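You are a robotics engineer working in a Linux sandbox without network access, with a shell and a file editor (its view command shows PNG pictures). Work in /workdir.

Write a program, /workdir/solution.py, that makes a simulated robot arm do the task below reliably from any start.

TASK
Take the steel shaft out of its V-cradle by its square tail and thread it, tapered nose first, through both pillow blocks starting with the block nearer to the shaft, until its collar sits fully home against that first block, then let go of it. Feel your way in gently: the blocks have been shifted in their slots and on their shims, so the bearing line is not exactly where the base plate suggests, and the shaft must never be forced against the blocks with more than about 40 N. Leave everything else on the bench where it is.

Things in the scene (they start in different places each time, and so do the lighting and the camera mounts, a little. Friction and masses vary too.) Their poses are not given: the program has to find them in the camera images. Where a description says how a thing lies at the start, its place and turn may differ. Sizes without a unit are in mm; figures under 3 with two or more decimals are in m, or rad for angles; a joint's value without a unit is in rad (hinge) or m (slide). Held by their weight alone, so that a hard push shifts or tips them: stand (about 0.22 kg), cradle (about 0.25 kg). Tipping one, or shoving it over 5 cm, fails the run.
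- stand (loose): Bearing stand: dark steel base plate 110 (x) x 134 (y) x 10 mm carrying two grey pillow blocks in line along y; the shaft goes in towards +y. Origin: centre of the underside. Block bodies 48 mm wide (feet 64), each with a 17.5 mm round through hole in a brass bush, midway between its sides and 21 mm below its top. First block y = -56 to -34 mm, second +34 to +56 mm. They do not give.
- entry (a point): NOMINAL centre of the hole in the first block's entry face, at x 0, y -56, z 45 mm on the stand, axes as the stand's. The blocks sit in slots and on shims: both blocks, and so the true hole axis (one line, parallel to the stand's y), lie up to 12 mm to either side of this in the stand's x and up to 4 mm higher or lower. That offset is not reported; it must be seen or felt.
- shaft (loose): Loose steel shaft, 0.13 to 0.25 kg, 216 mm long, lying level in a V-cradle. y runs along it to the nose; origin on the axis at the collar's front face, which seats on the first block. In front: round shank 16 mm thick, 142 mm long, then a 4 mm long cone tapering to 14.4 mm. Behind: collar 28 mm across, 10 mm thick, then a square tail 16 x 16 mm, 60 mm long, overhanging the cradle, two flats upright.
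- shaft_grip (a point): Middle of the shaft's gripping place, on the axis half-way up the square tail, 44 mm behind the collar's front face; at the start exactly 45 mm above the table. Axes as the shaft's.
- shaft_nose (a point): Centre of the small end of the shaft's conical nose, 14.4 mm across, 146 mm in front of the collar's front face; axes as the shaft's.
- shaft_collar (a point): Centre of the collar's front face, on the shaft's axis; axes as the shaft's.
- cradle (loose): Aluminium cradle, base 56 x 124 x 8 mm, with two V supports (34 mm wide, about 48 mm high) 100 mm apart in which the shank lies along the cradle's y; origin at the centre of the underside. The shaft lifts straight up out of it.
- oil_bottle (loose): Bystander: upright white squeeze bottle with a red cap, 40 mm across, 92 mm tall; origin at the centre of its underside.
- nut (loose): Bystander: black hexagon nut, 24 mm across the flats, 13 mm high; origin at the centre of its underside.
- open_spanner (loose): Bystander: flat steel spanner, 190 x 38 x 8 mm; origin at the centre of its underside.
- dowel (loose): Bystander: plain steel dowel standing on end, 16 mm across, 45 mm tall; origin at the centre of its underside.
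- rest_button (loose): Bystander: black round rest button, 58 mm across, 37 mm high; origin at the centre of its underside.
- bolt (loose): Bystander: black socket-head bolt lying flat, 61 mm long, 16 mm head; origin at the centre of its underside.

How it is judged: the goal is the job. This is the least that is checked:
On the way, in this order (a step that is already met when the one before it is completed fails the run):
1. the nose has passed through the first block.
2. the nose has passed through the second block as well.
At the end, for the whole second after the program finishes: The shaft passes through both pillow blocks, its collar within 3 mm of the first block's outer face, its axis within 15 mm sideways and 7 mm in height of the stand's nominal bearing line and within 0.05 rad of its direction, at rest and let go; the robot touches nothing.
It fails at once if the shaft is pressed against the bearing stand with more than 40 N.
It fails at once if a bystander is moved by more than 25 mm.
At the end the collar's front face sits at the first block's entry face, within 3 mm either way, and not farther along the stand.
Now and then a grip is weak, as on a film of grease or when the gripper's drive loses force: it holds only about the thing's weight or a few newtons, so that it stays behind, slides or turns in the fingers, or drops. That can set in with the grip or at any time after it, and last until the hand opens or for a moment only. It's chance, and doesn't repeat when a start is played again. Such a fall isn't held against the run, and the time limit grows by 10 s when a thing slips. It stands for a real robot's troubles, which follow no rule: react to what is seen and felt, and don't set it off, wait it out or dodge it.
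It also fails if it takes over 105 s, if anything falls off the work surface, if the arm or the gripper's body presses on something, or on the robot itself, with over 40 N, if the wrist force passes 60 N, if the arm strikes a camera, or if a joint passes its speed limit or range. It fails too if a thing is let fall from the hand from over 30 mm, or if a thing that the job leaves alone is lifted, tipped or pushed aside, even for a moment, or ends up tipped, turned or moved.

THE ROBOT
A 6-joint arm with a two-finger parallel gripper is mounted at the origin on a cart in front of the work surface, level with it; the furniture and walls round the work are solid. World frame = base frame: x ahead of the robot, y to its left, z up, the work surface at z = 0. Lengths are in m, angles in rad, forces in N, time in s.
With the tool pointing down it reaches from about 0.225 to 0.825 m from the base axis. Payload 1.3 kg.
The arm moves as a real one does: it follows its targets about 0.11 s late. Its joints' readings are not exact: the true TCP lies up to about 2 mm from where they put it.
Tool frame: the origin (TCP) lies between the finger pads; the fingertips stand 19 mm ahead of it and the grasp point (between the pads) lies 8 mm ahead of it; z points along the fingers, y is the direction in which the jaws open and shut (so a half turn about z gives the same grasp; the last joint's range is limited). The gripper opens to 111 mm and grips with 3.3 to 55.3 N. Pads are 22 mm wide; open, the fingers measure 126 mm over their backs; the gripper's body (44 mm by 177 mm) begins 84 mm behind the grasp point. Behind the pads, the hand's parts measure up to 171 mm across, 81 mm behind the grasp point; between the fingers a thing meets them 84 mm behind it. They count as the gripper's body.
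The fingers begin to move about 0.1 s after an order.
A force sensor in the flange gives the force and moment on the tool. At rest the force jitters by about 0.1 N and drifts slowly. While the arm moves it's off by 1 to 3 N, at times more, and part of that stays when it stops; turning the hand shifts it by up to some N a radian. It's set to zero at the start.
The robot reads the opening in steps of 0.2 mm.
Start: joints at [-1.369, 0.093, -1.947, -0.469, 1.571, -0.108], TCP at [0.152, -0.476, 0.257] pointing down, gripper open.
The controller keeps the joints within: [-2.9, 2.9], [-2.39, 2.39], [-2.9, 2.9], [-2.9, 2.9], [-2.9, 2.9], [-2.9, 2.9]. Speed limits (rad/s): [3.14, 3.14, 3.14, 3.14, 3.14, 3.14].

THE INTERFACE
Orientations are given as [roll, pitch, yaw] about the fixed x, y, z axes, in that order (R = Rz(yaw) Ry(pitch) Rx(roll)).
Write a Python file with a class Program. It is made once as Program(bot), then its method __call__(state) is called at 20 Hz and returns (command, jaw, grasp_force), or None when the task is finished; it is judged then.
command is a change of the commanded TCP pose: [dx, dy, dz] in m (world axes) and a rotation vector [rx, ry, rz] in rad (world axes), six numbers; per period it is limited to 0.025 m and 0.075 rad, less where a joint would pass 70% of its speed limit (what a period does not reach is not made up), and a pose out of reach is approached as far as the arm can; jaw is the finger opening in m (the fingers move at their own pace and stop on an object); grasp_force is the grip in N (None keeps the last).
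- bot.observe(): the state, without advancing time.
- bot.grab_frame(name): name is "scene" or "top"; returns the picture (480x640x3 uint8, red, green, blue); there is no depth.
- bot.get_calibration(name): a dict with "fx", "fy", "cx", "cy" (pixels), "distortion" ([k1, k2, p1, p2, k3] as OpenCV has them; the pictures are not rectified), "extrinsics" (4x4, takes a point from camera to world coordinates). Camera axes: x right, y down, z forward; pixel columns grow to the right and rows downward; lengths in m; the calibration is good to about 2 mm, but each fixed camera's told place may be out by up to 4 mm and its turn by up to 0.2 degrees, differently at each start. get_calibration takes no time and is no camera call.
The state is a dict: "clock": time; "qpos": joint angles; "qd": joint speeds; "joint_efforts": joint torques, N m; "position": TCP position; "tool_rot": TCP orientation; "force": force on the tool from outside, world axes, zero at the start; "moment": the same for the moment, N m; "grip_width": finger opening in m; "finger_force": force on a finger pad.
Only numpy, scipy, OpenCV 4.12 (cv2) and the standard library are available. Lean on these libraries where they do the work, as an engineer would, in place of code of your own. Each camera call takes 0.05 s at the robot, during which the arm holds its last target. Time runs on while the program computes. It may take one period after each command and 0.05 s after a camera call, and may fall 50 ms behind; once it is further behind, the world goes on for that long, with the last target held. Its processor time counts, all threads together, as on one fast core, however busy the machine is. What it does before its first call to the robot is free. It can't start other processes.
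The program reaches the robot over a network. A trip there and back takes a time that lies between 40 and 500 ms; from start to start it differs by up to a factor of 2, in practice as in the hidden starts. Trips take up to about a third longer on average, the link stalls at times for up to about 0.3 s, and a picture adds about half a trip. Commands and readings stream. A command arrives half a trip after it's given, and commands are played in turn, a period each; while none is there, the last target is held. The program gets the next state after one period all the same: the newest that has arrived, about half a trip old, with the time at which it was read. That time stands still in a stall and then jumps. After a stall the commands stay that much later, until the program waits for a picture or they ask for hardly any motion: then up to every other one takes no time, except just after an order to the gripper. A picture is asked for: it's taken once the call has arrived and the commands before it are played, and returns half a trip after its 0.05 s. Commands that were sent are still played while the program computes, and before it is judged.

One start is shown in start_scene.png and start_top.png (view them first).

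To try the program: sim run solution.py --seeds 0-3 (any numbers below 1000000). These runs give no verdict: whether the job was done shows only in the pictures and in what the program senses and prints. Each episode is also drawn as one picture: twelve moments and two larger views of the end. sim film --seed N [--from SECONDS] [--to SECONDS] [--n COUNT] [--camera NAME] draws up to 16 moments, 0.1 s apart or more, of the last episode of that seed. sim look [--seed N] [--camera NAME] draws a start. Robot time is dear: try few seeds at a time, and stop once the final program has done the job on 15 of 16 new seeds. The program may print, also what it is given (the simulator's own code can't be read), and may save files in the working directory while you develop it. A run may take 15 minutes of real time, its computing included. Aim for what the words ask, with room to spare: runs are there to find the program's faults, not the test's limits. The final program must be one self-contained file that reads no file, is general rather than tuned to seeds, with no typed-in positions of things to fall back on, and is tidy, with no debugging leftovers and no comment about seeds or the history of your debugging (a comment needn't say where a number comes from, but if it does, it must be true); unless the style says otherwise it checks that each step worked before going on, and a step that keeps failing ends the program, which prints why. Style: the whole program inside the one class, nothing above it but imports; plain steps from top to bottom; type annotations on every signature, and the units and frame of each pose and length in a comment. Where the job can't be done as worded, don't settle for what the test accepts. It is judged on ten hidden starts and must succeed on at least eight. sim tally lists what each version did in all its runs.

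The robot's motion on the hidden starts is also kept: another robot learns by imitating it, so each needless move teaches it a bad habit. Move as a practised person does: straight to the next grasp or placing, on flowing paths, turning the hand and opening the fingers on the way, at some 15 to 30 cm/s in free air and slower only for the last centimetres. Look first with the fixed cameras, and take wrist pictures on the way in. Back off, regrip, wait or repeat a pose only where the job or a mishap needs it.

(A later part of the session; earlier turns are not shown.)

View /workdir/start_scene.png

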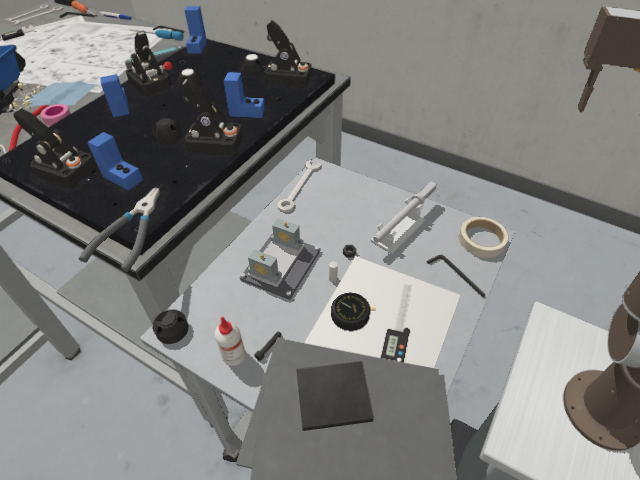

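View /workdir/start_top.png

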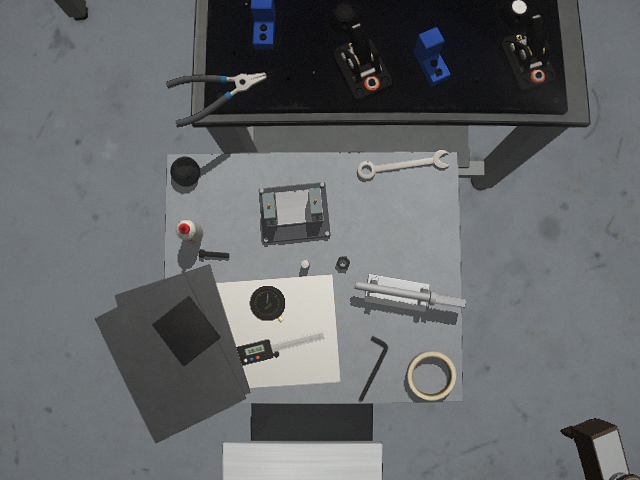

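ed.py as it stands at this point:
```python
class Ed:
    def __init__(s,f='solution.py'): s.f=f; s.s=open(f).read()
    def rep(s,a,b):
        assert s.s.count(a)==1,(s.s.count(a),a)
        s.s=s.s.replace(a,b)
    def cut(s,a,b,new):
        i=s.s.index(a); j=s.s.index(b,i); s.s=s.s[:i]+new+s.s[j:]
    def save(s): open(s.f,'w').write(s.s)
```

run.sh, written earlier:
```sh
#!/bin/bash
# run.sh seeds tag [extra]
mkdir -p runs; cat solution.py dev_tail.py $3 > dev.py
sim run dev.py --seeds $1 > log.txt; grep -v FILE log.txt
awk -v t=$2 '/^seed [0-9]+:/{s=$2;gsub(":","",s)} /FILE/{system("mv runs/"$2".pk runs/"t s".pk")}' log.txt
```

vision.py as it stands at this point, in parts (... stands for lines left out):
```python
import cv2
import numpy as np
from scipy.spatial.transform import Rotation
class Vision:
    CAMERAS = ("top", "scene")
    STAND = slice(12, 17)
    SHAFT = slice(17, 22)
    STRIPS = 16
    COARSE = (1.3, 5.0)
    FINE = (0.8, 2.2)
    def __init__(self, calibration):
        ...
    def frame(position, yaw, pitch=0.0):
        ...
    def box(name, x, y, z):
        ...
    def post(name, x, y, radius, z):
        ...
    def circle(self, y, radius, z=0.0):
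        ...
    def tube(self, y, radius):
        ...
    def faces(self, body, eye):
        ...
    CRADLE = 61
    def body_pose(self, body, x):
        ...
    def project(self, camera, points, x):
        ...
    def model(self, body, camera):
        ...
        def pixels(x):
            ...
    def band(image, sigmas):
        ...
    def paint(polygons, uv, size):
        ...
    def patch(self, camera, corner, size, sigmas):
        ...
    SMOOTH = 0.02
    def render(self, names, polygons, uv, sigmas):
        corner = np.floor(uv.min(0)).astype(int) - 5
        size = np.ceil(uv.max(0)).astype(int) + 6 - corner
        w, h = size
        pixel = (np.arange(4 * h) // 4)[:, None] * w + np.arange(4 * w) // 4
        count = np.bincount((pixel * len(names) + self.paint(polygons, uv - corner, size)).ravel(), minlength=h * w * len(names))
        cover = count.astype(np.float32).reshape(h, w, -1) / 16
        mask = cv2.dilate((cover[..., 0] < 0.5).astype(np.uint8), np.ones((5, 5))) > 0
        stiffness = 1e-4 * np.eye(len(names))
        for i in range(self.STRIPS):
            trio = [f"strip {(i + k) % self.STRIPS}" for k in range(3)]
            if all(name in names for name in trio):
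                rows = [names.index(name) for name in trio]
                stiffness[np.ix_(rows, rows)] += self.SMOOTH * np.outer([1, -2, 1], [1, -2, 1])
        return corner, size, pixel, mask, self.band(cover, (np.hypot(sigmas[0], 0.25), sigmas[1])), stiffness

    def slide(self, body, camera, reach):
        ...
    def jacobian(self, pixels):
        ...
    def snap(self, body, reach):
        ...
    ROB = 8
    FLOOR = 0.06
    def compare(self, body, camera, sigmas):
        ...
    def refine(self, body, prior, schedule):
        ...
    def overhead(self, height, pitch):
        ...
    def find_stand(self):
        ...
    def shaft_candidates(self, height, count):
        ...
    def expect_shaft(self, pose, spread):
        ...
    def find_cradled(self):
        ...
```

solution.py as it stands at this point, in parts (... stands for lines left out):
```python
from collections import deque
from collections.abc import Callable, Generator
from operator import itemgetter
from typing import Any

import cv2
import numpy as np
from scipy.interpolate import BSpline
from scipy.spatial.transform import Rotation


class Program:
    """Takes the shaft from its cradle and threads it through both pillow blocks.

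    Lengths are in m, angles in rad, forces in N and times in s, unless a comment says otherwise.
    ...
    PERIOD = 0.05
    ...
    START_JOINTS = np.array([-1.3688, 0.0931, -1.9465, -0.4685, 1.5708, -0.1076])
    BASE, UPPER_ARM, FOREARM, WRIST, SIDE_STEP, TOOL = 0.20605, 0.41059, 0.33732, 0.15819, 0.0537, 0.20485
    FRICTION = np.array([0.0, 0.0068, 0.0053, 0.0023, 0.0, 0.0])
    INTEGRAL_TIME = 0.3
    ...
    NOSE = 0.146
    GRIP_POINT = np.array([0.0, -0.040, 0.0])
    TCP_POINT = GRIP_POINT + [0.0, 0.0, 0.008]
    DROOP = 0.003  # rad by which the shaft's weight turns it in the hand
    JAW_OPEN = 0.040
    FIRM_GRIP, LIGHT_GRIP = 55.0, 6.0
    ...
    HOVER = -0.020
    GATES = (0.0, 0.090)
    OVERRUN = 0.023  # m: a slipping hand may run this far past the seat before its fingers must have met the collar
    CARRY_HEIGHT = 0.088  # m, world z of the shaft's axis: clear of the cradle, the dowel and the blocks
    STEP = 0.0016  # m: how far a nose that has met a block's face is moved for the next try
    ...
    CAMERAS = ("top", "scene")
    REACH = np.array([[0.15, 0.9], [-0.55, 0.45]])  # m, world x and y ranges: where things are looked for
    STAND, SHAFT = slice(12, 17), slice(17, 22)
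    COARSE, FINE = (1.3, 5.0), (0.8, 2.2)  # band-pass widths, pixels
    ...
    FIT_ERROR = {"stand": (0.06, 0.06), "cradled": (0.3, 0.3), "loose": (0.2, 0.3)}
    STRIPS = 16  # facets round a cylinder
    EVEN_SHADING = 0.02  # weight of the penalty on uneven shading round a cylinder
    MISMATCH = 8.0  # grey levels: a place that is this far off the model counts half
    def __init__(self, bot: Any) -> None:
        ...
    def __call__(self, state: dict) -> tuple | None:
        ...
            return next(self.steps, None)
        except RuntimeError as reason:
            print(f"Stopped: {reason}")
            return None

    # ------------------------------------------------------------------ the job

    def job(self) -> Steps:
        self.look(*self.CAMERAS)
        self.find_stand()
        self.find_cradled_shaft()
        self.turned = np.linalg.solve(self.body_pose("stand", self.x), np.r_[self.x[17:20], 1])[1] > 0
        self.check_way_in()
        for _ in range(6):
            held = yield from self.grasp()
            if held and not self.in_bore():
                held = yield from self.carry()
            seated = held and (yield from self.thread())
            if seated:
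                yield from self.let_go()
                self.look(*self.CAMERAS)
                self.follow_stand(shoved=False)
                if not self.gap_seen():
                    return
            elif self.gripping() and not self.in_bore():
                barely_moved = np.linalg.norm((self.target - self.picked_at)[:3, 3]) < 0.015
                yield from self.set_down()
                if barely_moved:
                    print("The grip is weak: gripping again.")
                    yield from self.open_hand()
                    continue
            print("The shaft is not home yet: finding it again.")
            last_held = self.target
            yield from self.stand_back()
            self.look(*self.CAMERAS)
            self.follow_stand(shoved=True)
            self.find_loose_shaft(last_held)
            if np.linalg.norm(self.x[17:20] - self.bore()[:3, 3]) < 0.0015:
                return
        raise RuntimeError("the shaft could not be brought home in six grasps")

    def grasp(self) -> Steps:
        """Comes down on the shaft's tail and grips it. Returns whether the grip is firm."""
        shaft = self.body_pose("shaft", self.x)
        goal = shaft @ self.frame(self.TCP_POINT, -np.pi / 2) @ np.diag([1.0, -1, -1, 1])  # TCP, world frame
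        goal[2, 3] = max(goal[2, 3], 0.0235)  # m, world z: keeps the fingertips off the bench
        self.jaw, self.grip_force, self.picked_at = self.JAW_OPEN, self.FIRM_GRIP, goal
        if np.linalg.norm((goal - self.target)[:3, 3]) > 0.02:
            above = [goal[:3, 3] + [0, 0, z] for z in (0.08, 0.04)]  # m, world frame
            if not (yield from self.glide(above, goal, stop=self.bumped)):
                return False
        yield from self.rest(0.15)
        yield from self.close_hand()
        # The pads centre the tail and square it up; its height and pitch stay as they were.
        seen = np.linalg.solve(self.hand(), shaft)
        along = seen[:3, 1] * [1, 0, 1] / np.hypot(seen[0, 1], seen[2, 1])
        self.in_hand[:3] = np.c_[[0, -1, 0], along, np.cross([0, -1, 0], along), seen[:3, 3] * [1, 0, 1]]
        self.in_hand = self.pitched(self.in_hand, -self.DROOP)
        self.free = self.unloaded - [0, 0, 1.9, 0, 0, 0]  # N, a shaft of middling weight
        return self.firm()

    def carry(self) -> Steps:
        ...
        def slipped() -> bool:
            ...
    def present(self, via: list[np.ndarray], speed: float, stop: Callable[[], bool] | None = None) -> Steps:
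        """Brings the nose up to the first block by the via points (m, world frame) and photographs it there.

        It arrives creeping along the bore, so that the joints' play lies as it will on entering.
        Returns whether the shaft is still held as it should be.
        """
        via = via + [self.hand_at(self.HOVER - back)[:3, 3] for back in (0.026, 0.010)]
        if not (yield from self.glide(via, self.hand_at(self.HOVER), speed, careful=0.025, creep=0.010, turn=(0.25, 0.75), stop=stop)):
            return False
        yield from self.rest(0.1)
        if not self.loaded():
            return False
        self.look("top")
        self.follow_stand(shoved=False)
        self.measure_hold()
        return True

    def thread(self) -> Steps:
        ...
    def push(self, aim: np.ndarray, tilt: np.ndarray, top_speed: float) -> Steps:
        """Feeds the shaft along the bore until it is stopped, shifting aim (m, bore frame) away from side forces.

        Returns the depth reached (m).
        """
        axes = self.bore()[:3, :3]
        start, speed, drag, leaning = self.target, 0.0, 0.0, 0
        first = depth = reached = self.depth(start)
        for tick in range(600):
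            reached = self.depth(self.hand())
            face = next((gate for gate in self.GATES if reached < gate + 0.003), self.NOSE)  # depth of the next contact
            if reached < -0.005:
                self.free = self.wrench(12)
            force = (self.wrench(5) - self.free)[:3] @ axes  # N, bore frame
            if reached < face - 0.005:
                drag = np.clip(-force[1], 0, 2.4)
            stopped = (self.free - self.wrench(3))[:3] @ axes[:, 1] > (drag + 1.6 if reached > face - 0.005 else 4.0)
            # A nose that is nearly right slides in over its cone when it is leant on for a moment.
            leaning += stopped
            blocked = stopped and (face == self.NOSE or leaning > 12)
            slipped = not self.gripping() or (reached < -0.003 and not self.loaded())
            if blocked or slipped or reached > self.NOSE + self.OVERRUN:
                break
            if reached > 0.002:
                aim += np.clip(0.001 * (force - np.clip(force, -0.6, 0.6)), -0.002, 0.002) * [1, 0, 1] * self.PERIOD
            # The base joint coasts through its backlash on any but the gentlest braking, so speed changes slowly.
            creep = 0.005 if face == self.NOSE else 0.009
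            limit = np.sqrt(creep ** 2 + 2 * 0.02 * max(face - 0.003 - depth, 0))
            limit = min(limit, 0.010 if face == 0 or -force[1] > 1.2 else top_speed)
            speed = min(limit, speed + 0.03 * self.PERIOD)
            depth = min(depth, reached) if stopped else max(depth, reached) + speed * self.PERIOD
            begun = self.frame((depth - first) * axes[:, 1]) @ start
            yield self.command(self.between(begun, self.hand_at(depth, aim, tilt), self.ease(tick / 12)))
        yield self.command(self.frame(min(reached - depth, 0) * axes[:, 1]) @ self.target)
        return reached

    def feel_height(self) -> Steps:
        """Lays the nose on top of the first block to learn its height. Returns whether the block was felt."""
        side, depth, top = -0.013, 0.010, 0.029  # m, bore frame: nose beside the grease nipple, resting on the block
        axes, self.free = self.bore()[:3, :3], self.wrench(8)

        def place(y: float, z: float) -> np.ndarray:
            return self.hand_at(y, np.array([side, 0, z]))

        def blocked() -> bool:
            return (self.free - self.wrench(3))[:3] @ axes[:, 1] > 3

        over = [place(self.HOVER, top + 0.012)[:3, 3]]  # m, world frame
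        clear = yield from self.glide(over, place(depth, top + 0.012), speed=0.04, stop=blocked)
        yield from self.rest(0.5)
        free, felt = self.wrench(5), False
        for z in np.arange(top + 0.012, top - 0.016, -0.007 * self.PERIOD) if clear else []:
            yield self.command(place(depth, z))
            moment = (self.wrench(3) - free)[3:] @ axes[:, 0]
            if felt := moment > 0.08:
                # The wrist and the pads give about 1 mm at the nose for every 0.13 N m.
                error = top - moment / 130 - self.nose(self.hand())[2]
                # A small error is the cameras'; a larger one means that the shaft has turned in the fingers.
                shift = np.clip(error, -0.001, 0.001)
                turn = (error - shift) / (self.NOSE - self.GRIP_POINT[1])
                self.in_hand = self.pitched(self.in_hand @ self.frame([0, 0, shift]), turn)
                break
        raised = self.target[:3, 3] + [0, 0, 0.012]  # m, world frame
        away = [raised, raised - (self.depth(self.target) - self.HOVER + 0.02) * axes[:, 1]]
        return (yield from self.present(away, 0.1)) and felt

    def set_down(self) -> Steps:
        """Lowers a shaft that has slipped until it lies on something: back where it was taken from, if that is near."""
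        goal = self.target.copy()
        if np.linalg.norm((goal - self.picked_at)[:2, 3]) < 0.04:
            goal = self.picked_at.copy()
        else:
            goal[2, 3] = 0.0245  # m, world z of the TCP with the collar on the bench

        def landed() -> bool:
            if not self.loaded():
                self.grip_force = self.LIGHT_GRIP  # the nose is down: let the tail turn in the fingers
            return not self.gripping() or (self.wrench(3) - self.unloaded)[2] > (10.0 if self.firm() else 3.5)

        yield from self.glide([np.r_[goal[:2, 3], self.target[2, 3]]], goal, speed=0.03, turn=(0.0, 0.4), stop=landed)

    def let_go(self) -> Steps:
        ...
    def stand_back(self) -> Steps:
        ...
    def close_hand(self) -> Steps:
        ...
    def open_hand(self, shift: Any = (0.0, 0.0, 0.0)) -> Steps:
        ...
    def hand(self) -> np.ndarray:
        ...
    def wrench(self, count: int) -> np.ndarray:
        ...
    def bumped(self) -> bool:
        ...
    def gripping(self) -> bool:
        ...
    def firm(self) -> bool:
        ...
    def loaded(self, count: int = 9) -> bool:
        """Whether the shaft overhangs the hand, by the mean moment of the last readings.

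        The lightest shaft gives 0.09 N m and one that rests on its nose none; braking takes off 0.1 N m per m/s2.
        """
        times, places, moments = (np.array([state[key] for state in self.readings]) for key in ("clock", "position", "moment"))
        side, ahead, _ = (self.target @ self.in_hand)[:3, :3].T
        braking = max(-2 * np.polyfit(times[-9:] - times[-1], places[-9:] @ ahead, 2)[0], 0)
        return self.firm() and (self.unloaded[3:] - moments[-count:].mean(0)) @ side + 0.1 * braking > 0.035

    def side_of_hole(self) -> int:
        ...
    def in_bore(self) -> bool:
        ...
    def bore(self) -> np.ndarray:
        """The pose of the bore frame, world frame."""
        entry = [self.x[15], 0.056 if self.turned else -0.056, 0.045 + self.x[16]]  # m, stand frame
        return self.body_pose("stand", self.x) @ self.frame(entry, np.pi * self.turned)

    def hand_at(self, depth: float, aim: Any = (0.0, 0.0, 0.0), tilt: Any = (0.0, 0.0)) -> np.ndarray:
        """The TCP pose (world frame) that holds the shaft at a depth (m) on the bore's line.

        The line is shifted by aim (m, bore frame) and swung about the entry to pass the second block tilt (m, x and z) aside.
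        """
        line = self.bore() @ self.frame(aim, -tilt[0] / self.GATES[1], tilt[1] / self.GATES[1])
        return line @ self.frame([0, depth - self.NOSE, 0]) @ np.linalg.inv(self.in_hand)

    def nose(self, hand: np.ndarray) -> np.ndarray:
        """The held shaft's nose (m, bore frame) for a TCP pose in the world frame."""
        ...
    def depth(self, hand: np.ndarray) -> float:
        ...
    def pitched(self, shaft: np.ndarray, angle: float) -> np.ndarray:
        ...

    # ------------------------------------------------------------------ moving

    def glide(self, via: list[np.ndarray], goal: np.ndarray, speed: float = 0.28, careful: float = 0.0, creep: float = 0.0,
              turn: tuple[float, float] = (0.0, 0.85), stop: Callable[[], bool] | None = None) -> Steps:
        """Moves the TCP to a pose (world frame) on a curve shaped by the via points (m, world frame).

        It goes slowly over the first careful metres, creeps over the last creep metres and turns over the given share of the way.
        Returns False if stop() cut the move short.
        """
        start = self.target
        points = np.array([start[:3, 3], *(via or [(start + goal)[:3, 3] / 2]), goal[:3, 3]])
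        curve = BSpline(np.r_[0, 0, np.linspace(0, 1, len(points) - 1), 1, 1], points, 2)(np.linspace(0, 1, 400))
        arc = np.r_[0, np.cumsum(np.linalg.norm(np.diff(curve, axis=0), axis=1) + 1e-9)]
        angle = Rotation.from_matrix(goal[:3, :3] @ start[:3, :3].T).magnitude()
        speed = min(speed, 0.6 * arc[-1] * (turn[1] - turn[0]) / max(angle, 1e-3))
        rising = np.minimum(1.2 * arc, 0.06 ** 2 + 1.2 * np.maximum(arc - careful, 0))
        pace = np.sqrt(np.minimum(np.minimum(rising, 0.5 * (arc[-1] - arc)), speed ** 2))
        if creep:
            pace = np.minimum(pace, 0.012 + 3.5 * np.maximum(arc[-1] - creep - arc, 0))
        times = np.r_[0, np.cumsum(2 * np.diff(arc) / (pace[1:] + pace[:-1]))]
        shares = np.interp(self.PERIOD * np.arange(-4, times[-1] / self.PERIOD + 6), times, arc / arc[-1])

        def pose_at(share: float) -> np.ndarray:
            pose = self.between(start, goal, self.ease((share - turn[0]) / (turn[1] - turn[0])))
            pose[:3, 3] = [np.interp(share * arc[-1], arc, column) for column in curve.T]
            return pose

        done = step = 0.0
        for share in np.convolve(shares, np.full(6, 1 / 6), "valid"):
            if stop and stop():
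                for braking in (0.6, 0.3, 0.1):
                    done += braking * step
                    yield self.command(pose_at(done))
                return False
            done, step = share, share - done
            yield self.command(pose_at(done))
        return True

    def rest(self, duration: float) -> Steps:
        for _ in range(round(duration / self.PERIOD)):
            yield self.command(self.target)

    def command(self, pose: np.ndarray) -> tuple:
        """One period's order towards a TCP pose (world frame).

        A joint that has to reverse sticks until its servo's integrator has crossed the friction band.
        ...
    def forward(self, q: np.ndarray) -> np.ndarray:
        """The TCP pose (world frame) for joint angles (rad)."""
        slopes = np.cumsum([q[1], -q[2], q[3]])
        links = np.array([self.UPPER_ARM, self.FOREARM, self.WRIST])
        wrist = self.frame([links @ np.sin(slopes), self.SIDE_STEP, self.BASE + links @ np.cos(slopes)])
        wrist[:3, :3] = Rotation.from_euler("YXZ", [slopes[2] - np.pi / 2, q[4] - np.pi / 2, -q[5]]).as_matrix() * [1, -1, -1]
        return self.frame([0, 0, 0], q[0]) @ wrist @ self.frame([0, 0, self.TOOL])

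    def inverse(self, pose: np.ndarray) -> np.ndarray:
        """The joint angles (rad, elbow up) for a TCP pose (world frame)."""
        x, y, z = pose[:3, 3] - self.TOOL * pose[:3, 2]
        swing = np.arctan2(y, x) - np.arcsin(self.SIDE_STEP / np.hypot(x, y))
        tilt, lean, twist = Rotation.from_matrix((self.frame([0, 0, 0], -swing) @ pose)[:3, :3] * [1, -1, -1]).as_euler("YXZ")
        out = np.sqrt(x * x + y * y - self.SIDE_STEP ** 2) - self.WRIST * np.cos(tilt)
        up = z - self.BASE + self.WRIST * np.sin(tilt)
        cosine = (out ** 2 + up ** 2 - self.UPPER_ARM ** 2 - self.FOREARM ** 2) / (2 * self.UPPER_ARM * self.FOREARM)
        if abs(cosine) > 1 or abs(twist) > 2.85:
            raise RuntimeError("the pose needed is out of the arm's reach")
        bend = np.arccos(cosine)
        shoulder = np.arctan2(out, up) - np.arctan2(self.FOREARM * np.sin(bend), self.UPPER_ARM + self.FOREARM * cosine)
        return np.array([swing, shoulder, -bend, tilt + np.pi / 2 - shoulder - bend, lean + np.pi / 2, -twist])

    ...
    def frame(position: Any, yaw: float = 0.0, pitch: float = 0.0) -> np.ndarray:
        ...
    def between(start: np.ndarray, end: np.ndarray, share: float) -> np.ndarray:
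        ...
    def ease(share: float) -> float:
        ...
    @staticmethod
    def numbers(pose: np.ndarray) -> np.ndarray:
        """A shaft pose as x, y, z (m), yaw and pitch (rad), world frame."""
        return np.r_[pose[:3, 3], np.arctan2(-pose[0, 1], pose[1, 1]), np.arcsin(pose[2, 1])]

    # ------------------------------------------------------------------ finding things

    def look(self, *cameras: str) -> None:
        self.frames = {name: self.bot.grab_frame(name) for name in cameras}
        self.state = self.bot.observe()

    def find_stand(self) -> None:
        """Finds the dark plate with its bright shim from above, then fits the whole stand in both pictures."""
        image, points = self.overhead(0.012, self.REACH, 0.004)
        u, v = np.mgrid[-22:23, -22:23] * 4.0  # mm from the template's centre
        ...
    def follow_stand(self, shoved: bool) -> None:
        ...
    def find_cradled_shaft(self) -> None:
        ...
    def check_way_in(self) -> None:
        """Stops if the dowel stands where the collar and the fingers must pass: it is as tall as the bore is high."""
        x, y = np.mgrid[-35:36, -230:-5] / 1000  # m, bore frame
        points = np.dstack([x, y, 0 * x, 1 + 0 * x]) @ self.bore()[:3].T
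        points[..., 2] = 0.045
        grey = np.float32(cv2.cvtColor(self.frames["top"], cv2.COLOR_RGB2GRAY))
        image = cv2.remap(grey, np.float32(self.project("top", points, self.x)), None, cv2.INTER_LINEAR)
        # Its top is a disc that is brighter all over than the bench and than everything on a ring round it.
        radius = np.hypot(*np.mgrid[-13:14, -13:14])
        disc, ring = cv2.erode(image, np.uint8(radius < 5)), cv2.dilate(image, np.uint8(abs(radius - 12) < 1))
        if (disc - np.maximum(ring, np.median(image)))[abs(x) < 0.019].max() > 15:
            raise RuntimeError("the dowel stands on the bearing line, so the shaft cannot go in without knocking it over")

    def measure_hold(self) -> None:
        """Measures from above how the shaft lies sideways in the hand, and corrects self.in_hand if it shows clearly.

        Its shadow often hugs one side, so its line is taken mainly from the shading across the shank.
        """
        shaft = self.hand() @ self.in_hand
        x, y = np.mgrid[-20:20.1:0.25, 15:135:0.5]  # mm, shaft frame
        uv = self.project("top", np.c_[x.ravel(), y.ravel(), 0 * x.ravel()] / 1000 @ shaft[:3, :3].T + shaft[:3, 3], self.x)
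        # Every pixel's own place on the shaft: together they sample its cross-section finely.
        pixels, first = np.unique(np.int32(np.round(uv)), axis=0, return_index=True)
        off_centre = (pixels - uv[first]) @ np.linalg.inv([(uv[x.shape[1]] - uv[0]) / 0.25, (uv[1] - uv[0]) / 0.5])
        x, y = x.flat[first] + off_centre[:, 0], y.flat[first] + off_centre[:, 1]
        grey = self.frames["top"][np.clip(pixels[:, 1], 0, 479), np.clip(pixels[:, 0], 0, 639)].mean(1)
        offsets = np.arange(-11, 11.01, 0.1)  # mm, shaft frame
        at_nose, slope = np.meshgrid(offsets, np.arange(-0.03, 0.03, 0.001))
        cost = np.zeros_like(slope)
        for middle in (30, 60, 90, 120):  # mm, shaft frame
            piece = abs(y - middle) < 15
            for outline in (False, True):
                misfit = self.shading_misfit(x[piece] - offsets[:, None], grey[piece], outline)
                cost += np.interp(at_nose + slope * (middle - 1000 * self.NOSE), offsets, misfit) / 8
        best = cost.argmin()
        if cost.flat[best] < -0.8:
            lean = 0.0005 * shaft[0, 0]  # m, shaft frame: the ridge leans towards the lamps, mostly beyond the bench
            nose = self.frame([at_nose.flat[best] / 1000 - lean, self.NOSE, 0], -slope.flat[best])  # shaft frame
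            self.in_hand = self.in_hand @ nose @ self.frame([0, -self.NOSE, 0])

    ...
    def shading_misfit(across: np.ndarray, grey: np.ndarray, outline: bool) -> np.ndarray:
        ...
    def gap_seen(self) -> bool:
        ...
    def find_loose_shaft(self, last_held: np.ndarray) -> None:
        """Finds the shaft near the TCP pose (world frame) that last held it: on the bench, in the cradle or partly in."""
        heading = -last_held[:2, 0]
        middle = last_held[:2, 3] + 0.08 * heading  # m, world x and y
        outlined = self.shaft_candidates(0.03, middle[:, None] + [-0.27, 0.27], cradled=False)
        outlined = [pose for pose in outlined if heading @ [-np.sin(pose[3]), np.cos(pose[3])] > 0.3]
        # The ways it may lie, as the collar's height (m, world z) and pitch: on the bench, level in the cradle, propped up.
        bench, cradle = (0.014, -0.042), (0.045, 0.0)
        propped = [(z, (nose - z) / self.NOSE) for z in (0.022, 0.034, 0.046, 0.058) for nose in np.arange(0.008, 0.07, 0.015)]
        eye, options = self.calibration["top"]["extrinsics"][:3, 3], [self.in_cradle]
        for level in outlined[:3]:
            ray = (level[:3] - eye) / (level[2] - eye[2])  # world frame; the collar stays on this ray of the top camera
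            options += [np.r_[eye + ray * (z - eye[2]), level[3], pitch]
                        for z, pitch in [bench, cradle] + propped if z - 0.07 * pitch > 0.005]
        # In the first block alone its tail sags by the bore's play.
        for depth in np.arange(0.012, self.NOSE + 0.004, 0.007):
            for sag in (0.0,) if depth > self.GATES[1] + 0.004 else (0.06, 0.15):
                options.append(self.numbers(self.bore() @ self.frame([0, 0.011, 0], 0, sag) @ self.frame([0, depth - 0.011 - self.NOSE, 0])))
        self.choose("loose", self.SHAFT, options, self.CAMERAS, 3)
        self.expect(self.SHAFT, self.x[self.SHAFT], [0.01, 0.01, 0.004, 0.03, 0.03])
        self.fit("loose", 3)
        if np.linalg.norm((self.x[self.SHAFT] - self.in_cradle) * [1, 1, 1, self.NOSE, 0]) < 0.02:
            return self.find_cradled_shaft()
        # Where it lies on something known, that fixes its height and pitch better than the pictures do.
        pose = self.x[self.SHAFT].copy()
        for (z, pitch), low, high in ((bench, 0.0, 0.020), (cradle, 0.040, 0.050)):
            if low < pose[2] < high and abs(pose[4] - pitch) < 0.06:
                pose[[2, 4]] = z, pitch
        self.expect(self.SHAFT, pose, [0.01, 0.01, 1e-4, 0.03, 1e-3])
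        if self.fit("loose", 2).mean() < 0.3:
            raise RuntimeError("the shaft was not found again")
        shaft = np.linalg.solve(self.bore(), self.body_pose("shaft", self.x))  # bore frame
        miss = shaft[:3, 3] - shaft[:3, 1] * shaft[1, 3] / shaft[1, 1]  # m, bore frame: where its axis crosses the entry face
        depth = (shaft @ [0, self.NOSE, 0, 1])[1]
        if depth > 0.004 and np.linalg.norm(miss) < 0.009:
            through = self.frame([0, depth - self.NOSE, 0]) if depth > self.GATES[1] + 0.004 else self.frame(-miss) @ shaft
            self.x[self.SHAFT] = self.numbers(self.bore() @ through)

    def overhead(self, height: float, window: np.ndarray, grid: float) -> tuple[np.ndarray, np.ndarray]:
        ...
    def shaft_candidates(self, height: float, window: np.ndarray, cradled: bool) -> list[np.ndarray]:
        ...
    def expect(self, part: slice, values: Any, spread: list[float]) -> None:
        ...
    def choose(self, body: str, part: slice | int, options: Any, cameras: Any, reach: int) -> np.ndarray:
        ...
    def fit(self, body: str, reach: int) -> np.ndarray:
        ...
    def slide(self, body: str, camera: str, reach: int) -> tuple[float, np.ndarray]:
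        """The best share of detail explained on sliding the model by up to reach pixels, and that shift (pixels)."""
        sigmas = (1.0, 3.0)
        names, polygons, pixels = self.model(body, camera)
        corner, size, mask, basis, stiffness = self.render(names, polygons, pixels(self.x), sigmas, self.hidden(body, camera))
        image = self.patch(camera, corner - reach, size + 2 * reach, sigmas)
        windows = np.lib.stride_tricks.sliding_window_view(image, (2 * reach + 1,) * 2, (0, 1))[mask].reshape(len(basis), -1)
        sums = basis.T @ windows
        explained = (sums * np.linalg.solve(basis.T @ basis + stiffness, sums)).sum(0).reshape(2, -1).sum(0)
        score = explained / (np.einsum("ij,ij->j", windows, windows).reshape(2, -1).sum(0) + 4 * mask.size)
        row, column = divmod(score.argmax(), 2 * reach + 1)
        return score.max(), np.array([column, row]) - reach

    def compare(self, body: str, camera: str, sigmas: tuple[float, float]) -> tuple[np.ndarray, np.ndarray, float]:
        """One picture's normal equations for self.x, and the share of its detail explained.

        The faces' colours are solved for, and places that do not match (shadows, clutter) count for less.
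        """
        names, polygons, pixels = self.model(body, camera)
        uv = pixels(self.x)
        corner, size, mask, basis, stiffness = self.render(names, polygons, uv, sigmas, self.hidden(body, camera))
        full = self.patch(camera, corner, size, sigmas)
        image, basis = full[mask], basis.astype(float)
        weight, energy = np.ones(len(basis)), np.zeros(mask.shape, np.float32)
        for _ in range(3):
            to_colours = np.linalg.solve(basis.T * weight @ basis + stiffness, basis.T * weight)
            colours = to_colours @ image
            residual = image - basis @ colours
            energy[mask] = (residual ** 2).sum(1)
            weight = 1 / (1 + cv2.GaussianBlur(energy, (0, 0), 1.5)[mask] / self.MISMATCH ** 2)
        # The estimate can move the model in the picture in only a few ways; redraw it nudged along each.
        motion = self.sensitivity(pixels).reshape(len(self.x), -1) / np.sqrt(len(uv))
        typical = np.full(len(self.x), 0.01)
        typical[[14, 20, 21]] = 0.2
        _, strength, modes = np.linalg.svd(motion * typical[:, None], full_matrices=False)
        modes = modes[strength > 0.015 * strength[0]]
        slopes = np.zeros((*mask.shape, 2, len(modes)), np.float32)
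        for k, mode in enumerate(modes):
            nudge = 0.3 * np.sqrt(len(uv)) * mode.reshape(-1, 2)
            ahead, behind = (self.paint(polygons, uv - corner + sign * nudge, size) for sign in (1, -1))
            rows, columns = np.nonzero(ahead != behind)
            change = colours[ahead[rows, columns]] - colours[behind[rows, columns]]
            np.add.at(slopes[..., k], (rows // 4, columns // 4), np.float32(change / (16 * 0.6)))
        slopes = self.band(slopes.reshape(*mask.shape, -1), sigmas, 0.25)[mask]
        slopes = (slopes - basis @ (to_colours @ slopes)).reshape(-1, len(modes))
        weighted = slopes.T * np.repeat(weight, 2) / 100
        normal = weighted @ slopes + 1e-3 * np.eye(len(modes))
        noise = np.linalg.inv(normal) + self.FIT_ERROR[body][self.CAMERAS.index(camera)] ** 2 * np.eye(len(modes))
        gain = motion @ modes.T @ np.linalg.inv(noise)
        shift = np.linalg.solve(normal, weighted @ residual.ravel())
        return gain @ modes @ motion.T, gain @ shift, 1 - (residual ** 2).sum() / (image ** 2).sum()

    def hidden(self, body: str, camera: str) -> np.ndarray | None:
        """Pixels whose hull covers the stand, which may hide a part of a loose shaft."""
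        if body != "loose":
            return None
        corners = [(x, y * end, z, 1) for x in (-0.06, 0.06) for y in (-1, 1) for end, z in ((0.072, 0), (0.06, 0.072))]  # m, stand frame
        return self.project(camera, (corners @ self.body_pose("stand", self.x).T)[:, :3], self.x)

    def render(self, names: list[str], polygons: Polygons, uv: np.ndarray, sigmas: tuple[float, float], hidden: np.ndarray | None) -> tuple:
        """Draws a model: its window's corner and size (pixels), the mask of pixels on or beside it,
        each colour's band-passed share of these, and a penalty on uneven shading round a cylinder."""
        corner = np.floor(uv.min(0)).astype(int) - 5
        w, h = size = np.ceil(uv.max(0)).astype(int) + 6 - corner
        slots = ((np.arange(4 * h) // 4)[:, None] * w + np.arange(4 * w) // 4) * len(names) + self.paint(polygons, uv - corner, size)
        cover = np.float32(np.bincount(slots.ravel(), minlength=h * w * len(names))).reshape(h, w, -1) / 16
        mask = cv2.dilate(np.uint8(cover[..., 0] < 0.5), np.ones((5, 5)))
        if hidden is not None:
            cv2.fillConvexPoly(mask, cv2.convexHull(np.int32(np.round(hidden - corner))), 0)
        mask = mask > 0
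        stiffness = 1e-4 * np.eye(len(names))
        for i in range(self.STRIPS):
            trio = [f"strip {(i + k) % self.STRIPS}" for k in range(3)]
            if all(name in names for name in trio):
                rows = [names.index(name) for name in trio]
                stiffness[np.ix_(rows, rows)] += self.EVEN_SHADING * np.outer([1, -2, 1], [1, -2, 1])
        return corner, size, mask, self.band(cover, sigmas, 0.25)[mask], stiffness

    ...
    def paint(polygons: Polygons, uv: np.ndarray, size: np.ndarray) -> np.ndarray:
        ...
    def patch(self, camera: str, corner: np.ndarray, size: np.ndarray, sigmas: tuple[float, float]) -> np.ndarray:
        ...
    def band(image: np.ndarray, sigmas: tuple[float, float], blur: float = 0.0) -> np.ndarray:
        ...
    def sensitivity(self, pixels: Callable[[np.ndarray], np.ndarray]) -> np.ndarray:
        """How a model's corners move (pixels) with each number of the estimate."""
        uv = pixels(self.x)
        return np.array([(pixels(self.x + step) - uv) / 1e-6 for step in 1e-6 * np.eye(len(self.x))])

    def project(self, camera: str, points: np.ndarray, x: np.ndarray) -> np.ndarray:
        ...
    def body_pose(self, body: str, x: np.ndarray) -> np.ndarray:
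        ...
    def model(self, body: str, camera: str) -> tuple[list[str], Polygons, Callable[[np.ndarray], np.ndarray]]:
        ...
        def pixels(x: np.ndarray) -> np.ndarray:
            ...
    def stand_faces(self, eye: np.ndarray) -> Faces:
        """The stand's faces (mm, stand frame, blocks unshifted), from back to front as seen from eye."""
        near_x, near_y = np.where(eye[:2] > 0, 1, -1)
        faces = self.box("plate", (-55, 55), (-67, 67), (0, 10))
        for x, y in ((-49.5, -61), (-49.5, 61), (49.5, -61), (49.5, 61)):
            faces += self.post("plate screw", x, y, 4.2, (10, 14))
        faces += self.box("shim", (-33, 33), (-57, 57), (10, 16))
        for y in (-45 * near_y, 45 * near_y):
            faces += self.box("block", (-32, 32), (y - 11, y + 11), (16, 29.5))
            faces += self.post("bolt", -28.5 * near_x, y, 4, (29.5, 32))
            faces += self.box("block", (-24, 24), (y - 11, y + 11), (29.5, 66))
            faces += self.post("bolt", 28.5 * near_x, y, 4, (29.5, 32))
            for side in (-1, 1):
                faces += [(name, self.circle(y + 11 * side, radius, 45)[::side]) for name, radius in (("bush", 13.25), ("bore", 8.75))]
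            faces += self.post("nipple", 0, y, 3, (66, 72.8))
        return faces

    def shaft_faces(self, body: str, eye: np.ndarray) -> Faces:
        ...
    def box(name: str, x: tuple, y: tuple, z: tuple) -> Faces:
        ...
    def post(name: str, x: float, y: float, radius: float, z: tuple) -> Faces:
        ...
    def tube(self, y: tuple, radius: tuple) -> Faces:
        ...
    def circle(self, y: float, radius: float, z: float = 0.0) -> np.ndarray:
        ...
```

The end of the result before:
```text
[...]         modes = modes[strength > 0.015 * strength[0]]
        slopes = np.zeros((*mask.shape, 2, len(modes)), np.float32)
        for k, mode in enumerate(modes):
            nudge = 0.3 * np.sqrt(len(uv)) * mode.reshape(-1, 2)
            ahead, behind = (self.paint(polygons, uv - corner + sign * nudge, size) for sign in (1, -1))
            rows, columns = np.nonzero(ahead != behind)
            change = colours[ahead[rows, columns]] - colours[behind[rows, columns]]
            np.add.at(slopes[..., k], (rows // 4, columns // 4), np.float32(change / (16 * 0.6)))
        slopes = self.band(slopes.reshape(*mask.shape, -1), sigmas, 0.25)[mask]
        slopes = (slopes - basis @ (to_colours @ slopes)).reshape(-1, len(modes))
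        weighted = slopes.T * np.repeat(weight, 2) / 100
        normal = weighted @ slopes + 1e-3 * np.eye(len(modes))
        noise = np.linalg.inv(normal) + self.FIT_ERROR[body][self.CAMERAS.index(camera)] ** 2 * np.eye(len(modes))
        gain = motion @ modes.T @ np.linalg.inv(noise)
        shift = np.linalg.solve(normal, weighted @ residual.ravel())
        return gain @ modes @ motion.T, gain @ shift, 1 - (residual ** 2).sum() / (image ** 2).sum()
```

```bash
cd /workdir && python3 - <<'E'
from ed import Ed
e=Ed()
e.rep('''        if not (yield from self.glide(via, self.hand_at(self.HOVER), speed, careful=0.025, creep=0.010, turn=(0.25, 0.75), stop=stop)):
''','''        goal = self.hand_at(self.HOVER)  # TCP, world frame
        if not (yield from self.glide(via, goal, speed, careful=0.025, creep=0.010, turn=(0.25, 0.75), stop=stop)):
''')
e.rep('''        times, places, moments = (np.array([state[key] for state in self.readings]) for key in ("clock", "position", "moment"))
''','''        keys = ("clock", "position", "moment")
        times, places, moments = (np.array([state[key] for state in self.readings]) for key in keys)
''')
e.rep('''        The line is shifted by aim (m, bore frame) and swung about the entry to pass the second block tilt (m, x and z) aside.
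''','''        The line is shifted by aim (m, bore frame), and swung about the entry so that it meets the second block
        tilt (m, x and z of the bore frame) aside.
''')
e.rep('''        It goes slowly over the first careful metres, creeps over the last creep metres and turns over the given share of the way.
        Returns False if stop() cut the move short.
''','''        It goes slowly over the first careful metres, creeps over the last creep metres and turns over the given
        share of the way. Returns False if stop() cut the move short.
''')
e.rep('''        wrist[:3, :3] = Rotation.from_euler("YXZ", [slopes[2] - np.pi / 2, q[4] - np.pi / 2, -q[5]]).as_matrix() * [1, -1, -1]
''','''        turn = Rotation.from_euler("YXZ", [slopes[2] - np.pi / 2, q[4] - np.pi / 2, -q[5]])
        wrist[:3, :3] = turn.as_matrix() * [1, -1, -1]
''')
e.rep('''        tilt, lean, twist = Rotation.from_matrix((self.frame([0, 0, 0], -swing) @ pose)[:3, :3] * [1, -1, -1]).as_euler("YXZ")
''','''        turn = Rotation.from_matrix((self.frame([0, 0, 0], -swing) @ pose)[:3, :3] * [1, -1, -1])
        tilt, lean, twist = turn.as_euler("YXZ")
''')
e.rep('''        propped = [(z, (nose - z) / self.NOSE) for z in (0.022, 0.034, 0.046, 0.058) for nose in np.arange(0.008, 0.07, 0.015)]
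''','''        propped = [(z, (nose - z) / self.NOSE)
                   for z in (0.022, 0.034, 0.046, 0.058) for nose in np.arange(0.008, 0.07, 0.015)]
''')
e.rep('''                options.append(self.numbers(self.bore() @ self.frame([0, 0.011, 0], 0, sag) @ self.frame([0, depth - 0.011 - self.NOSE, 0])))
''','''                pivot = self.bore() @ self.frame([0, 0.011, 0], 0, sag)  # middle of the first block, world frame
                options.append(self.numbers(pivot @ self.frame([0, depth - 0.011 - self.NOSE, 0])))
''')
e.rep('''        miss = shaft[:3, 3] - shaft[:3, 1] * shaft[1, 3] / shaft[1, 1]  # m, bore frame: where its axis crosses the entry face
''','''        miss = shaft[:3, 3] - shaft[:3, 1] * shaft[1, 3] / shaft[1, 1]  # m, bore frame: its axis at the entry face
''')
e.rep('''        corner, size, mask, basis, stiffness = self.render(names, polygons, pixels(self.x), sigmas, self.hidden(body, camera))
''','''        uv = pixels(self.x)
        corner, size, mask, basis, stiffness = self.render(names, polygons, uv, sigmas, self.hidden(body, camera))
''')
e.rep('''        windows = np.lib.stride_tricks.sliding_window_view(image, (2 * reach + 1,) * 2, (0, 1))[mask].reshape(len(basis), -1)
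''','''        windows = sliding_window_view(image, (2 * reach + 1,) * 2, (0, 1))[mask].reshape(len(basis), -1)
''')
e.rep('import numpy as np\n','import numpy as np\nfrom numpy.lib.stride_tricks import sliding_window_view\n')
e.rep('''        corners = [(x, y * end, z, 1) for x in (-0.06, 0.06) for y in (-1, 1) for end, z in ((0.072, 0), (0.06, 0.072))]  # m, stand frame
''','''        outline = ((-0.072, 0), (-0.06, 0.072), (0.06, 0.072), (0.072, 0))  # m, y and z of the stand frame
        corners = [(x, y, z, 1) for x in (-0.06, 0.06) for y, z in outline]
''')
e.rep('''uv: np.ndarray, sigmas: tuple[float, float], hidden: np.ndarray | None) -> tuple:''','''uv: np.ndarray, sigmas: tuple[float, float],
               hidden: np.ndarray | None) -> tuple:''')
e.rep('''        slots = ((np.arange(4 * h) // 4)[:, None] * w + np.arange(4 * w) // 4) * len(names) + self.paint(polygons, uv - corner, size)
''','''        pixel = (np.arange(4 * h) // 4)[:, None] * w + np.arange(4 * w) // 4
        slots = pixel * len(names) + self.paint(polygons, uv - corner, size)
''')
e.rep('''                faces += [(name, self.circle(y + 11 * side, radius, 45)[::side]) for name, radius in (("bush", 13.25), ("bore", 8.75))]
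''','''                for name, radius in (("bush", 13.25), ("bore", 8.75)):
                    faces.append((name, self.circle(y + 11 * side, radius, 45)[::side]))
''')
e.rep('''        full = self.patch(camera, corner, size, sigmas)
        image, basis = full[mask], basis.astype(float)
''','''        image, basis = self.patch(camera, corner, size, sigmas)[mask], basis.astype(float)
''')
e.rep('last_held = self.target\n','last_held = self.target  # TCP, world frame\n')
e.rep('''        shaft = self.body_pose("shaft", self.x)
        goal =''','''        shaft = self.body_pose("shaft", self.x)  # world frame
        goal =''')
e.rep('seen = np.linalg.solve(self.hand(), shaft)\n','seen = np.linalg.solve(self.hand(), shaft)  # tool frame\n')
e.rep('''        start, speed, drag, leaning = self.target, 0.0, 0.0, 0
        first = depth = reached = self.depth(start)
''','''        start, speed, drag, leaning = self.target, 0.0, 0.0, 0  # TCP pose, world frame; m/s; N; periods
        first = depth = reached = self.depth(start)  # m, bore frame: at the start, wanted and measured
''')
e.rep('''        goal = self.target.copy()
        if np''','''        goal = self.target.copy()  # TCP, world frame
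        if np''')
e.rep('''        shaft = self.hand() @ self.in_hand
''','''        shaft = self.hand() @ self.in_hand  # world frame
''')
e.rep('''        points[..., 2] = 0.045
''','''        points[..., 2] = 0.045  # m, world z of the dowel's top
''')
e.rep('''        radius = np.hypot(*np.mgrid[-13:14, -13:14])
''','''        radius = np.hypot(*np.mgrid[-13:14, -13:14])  # mm
''')
e.rep('''        # The wrist and the pads give''','''        # The wrist and the pads give''') if False else None
e.rep('''        raised = self.target[:3, 3] + [0, 0, 0.012]  # m, world frame
''','''        raised = self.target[:3, 3] + [0, 0, 0.012]  # m, world frame
''')
e.rep('''    def job(self) -> Steps:
''','''    def job(self) -> Steps:
        """Look, grasp, carry, thread, let go and check; after a slip, set the shaft down, find it and start again."""
''')
e.rep('''    def rest(self, duration: float) -> Steps:
''','''    def rest(self, duration: float) -> Steps:
        """Holds the target for a time (s)."""
''')
e.rep('''    def look(self, *cameras: str) -> None:
''','''    def look(self, *cameras: str) -> None:
        """Takes a picture with each camera, and reads the state that goes with them."""
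''')
e.save()
E
awk 'length>124{print FILENAME":"FNR": "length}' solution.py; python3 -m pyflakes solution.py 2>&1 | head; t(){ echo "$2" > plan.txt; ./run.sh $1 h dev_fault.py | grep -v -e drawn -e '1 run'; }
t 24 '("s.tag==\"present\" and np.linalg.norm((s.target-s.picked_at)[:2,3])>.03",10,9999,0)'
t 25 '("s.tag==\"push\" and s.depth(s.target)>.004",3.3,9999,0)'
```

```text
seed 24: ran (35.23 s, 1.56 s of it while the program computed)
  peaks (forces smoothed over 0.04 s; joint_speed as a share of its limit): {'wrist_N': 5.33, 'joint_speed': 0.36}
  printed:
    PLAN ('s.tag=="present" and np.linalg.norm((s.target-s.picked_at)[:2,3])>.03', 10, 9999, 0)
    4.4 grasp -> True
    5.3 WEAK
    5.6 present -> False
    5.6 carry -> False
    8.3 set_down -> None
    The shaft is not home yet: finding it again.
    11.9 stand_back -> None
       again [ 559.47 -230.35   14.    268.47  -42.01] [0.9  0.81]
    17.0 grasp -> True
       held [0.5]
    20.4 present -> True
    20.4 carry -> True
    31.1 push -> 146.18
    31.1 thread -> True
    33.1 let_go -> None
       gap False [0.79 0.77 0.73 0.7  0.65 0.63 0.6  0.57]
seed 25: ran (50.31 s, 1.27 s of it while the program computed)
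  peaks (forces smoothed over 0.04 s; joint_speed as a share of its limit): {'wrist_N': 6.34, 'joint_speed': 0.46}
  printed:
    PLAN ('s.tag=="push" and s.depth(s.target)>.004', 3.3, 9999, 0)
    4.1 grasp -> True
       held [1.2]
    8.0 present -> True
    8.0 carry -> True
    10.7 WEAK
    11.4 push -> -0.72
    The nose was stopped at a depth of -0.7 mm.
       side 1
    12.8 thread -> False
    13.9 set_down -> None
    The shaft is not home yet: finding it again.
    17.6 stand_back -> None
       again [ 595.32 -193.06   14.    -39.6   -42.01] [0.93 0.85]
    22.6 grasp -> True
       held [1.9]
    25.2 present -> True
    25.2 carry -> True
    28.9 push -> 0.9
    The nose was stopped at a depth of 0.9 mm.
       side 1
    33.8 push -> 1.22
    The nose was stopped at a depth of 1.2 mm.
       side 1
    46.1 push -> 146.45
    46.1 thread -> True
    48.1 let_go -> None
       gap False [0.76 0.74 0.7  0.65 0.62 0.58 0.54 0.52]
```

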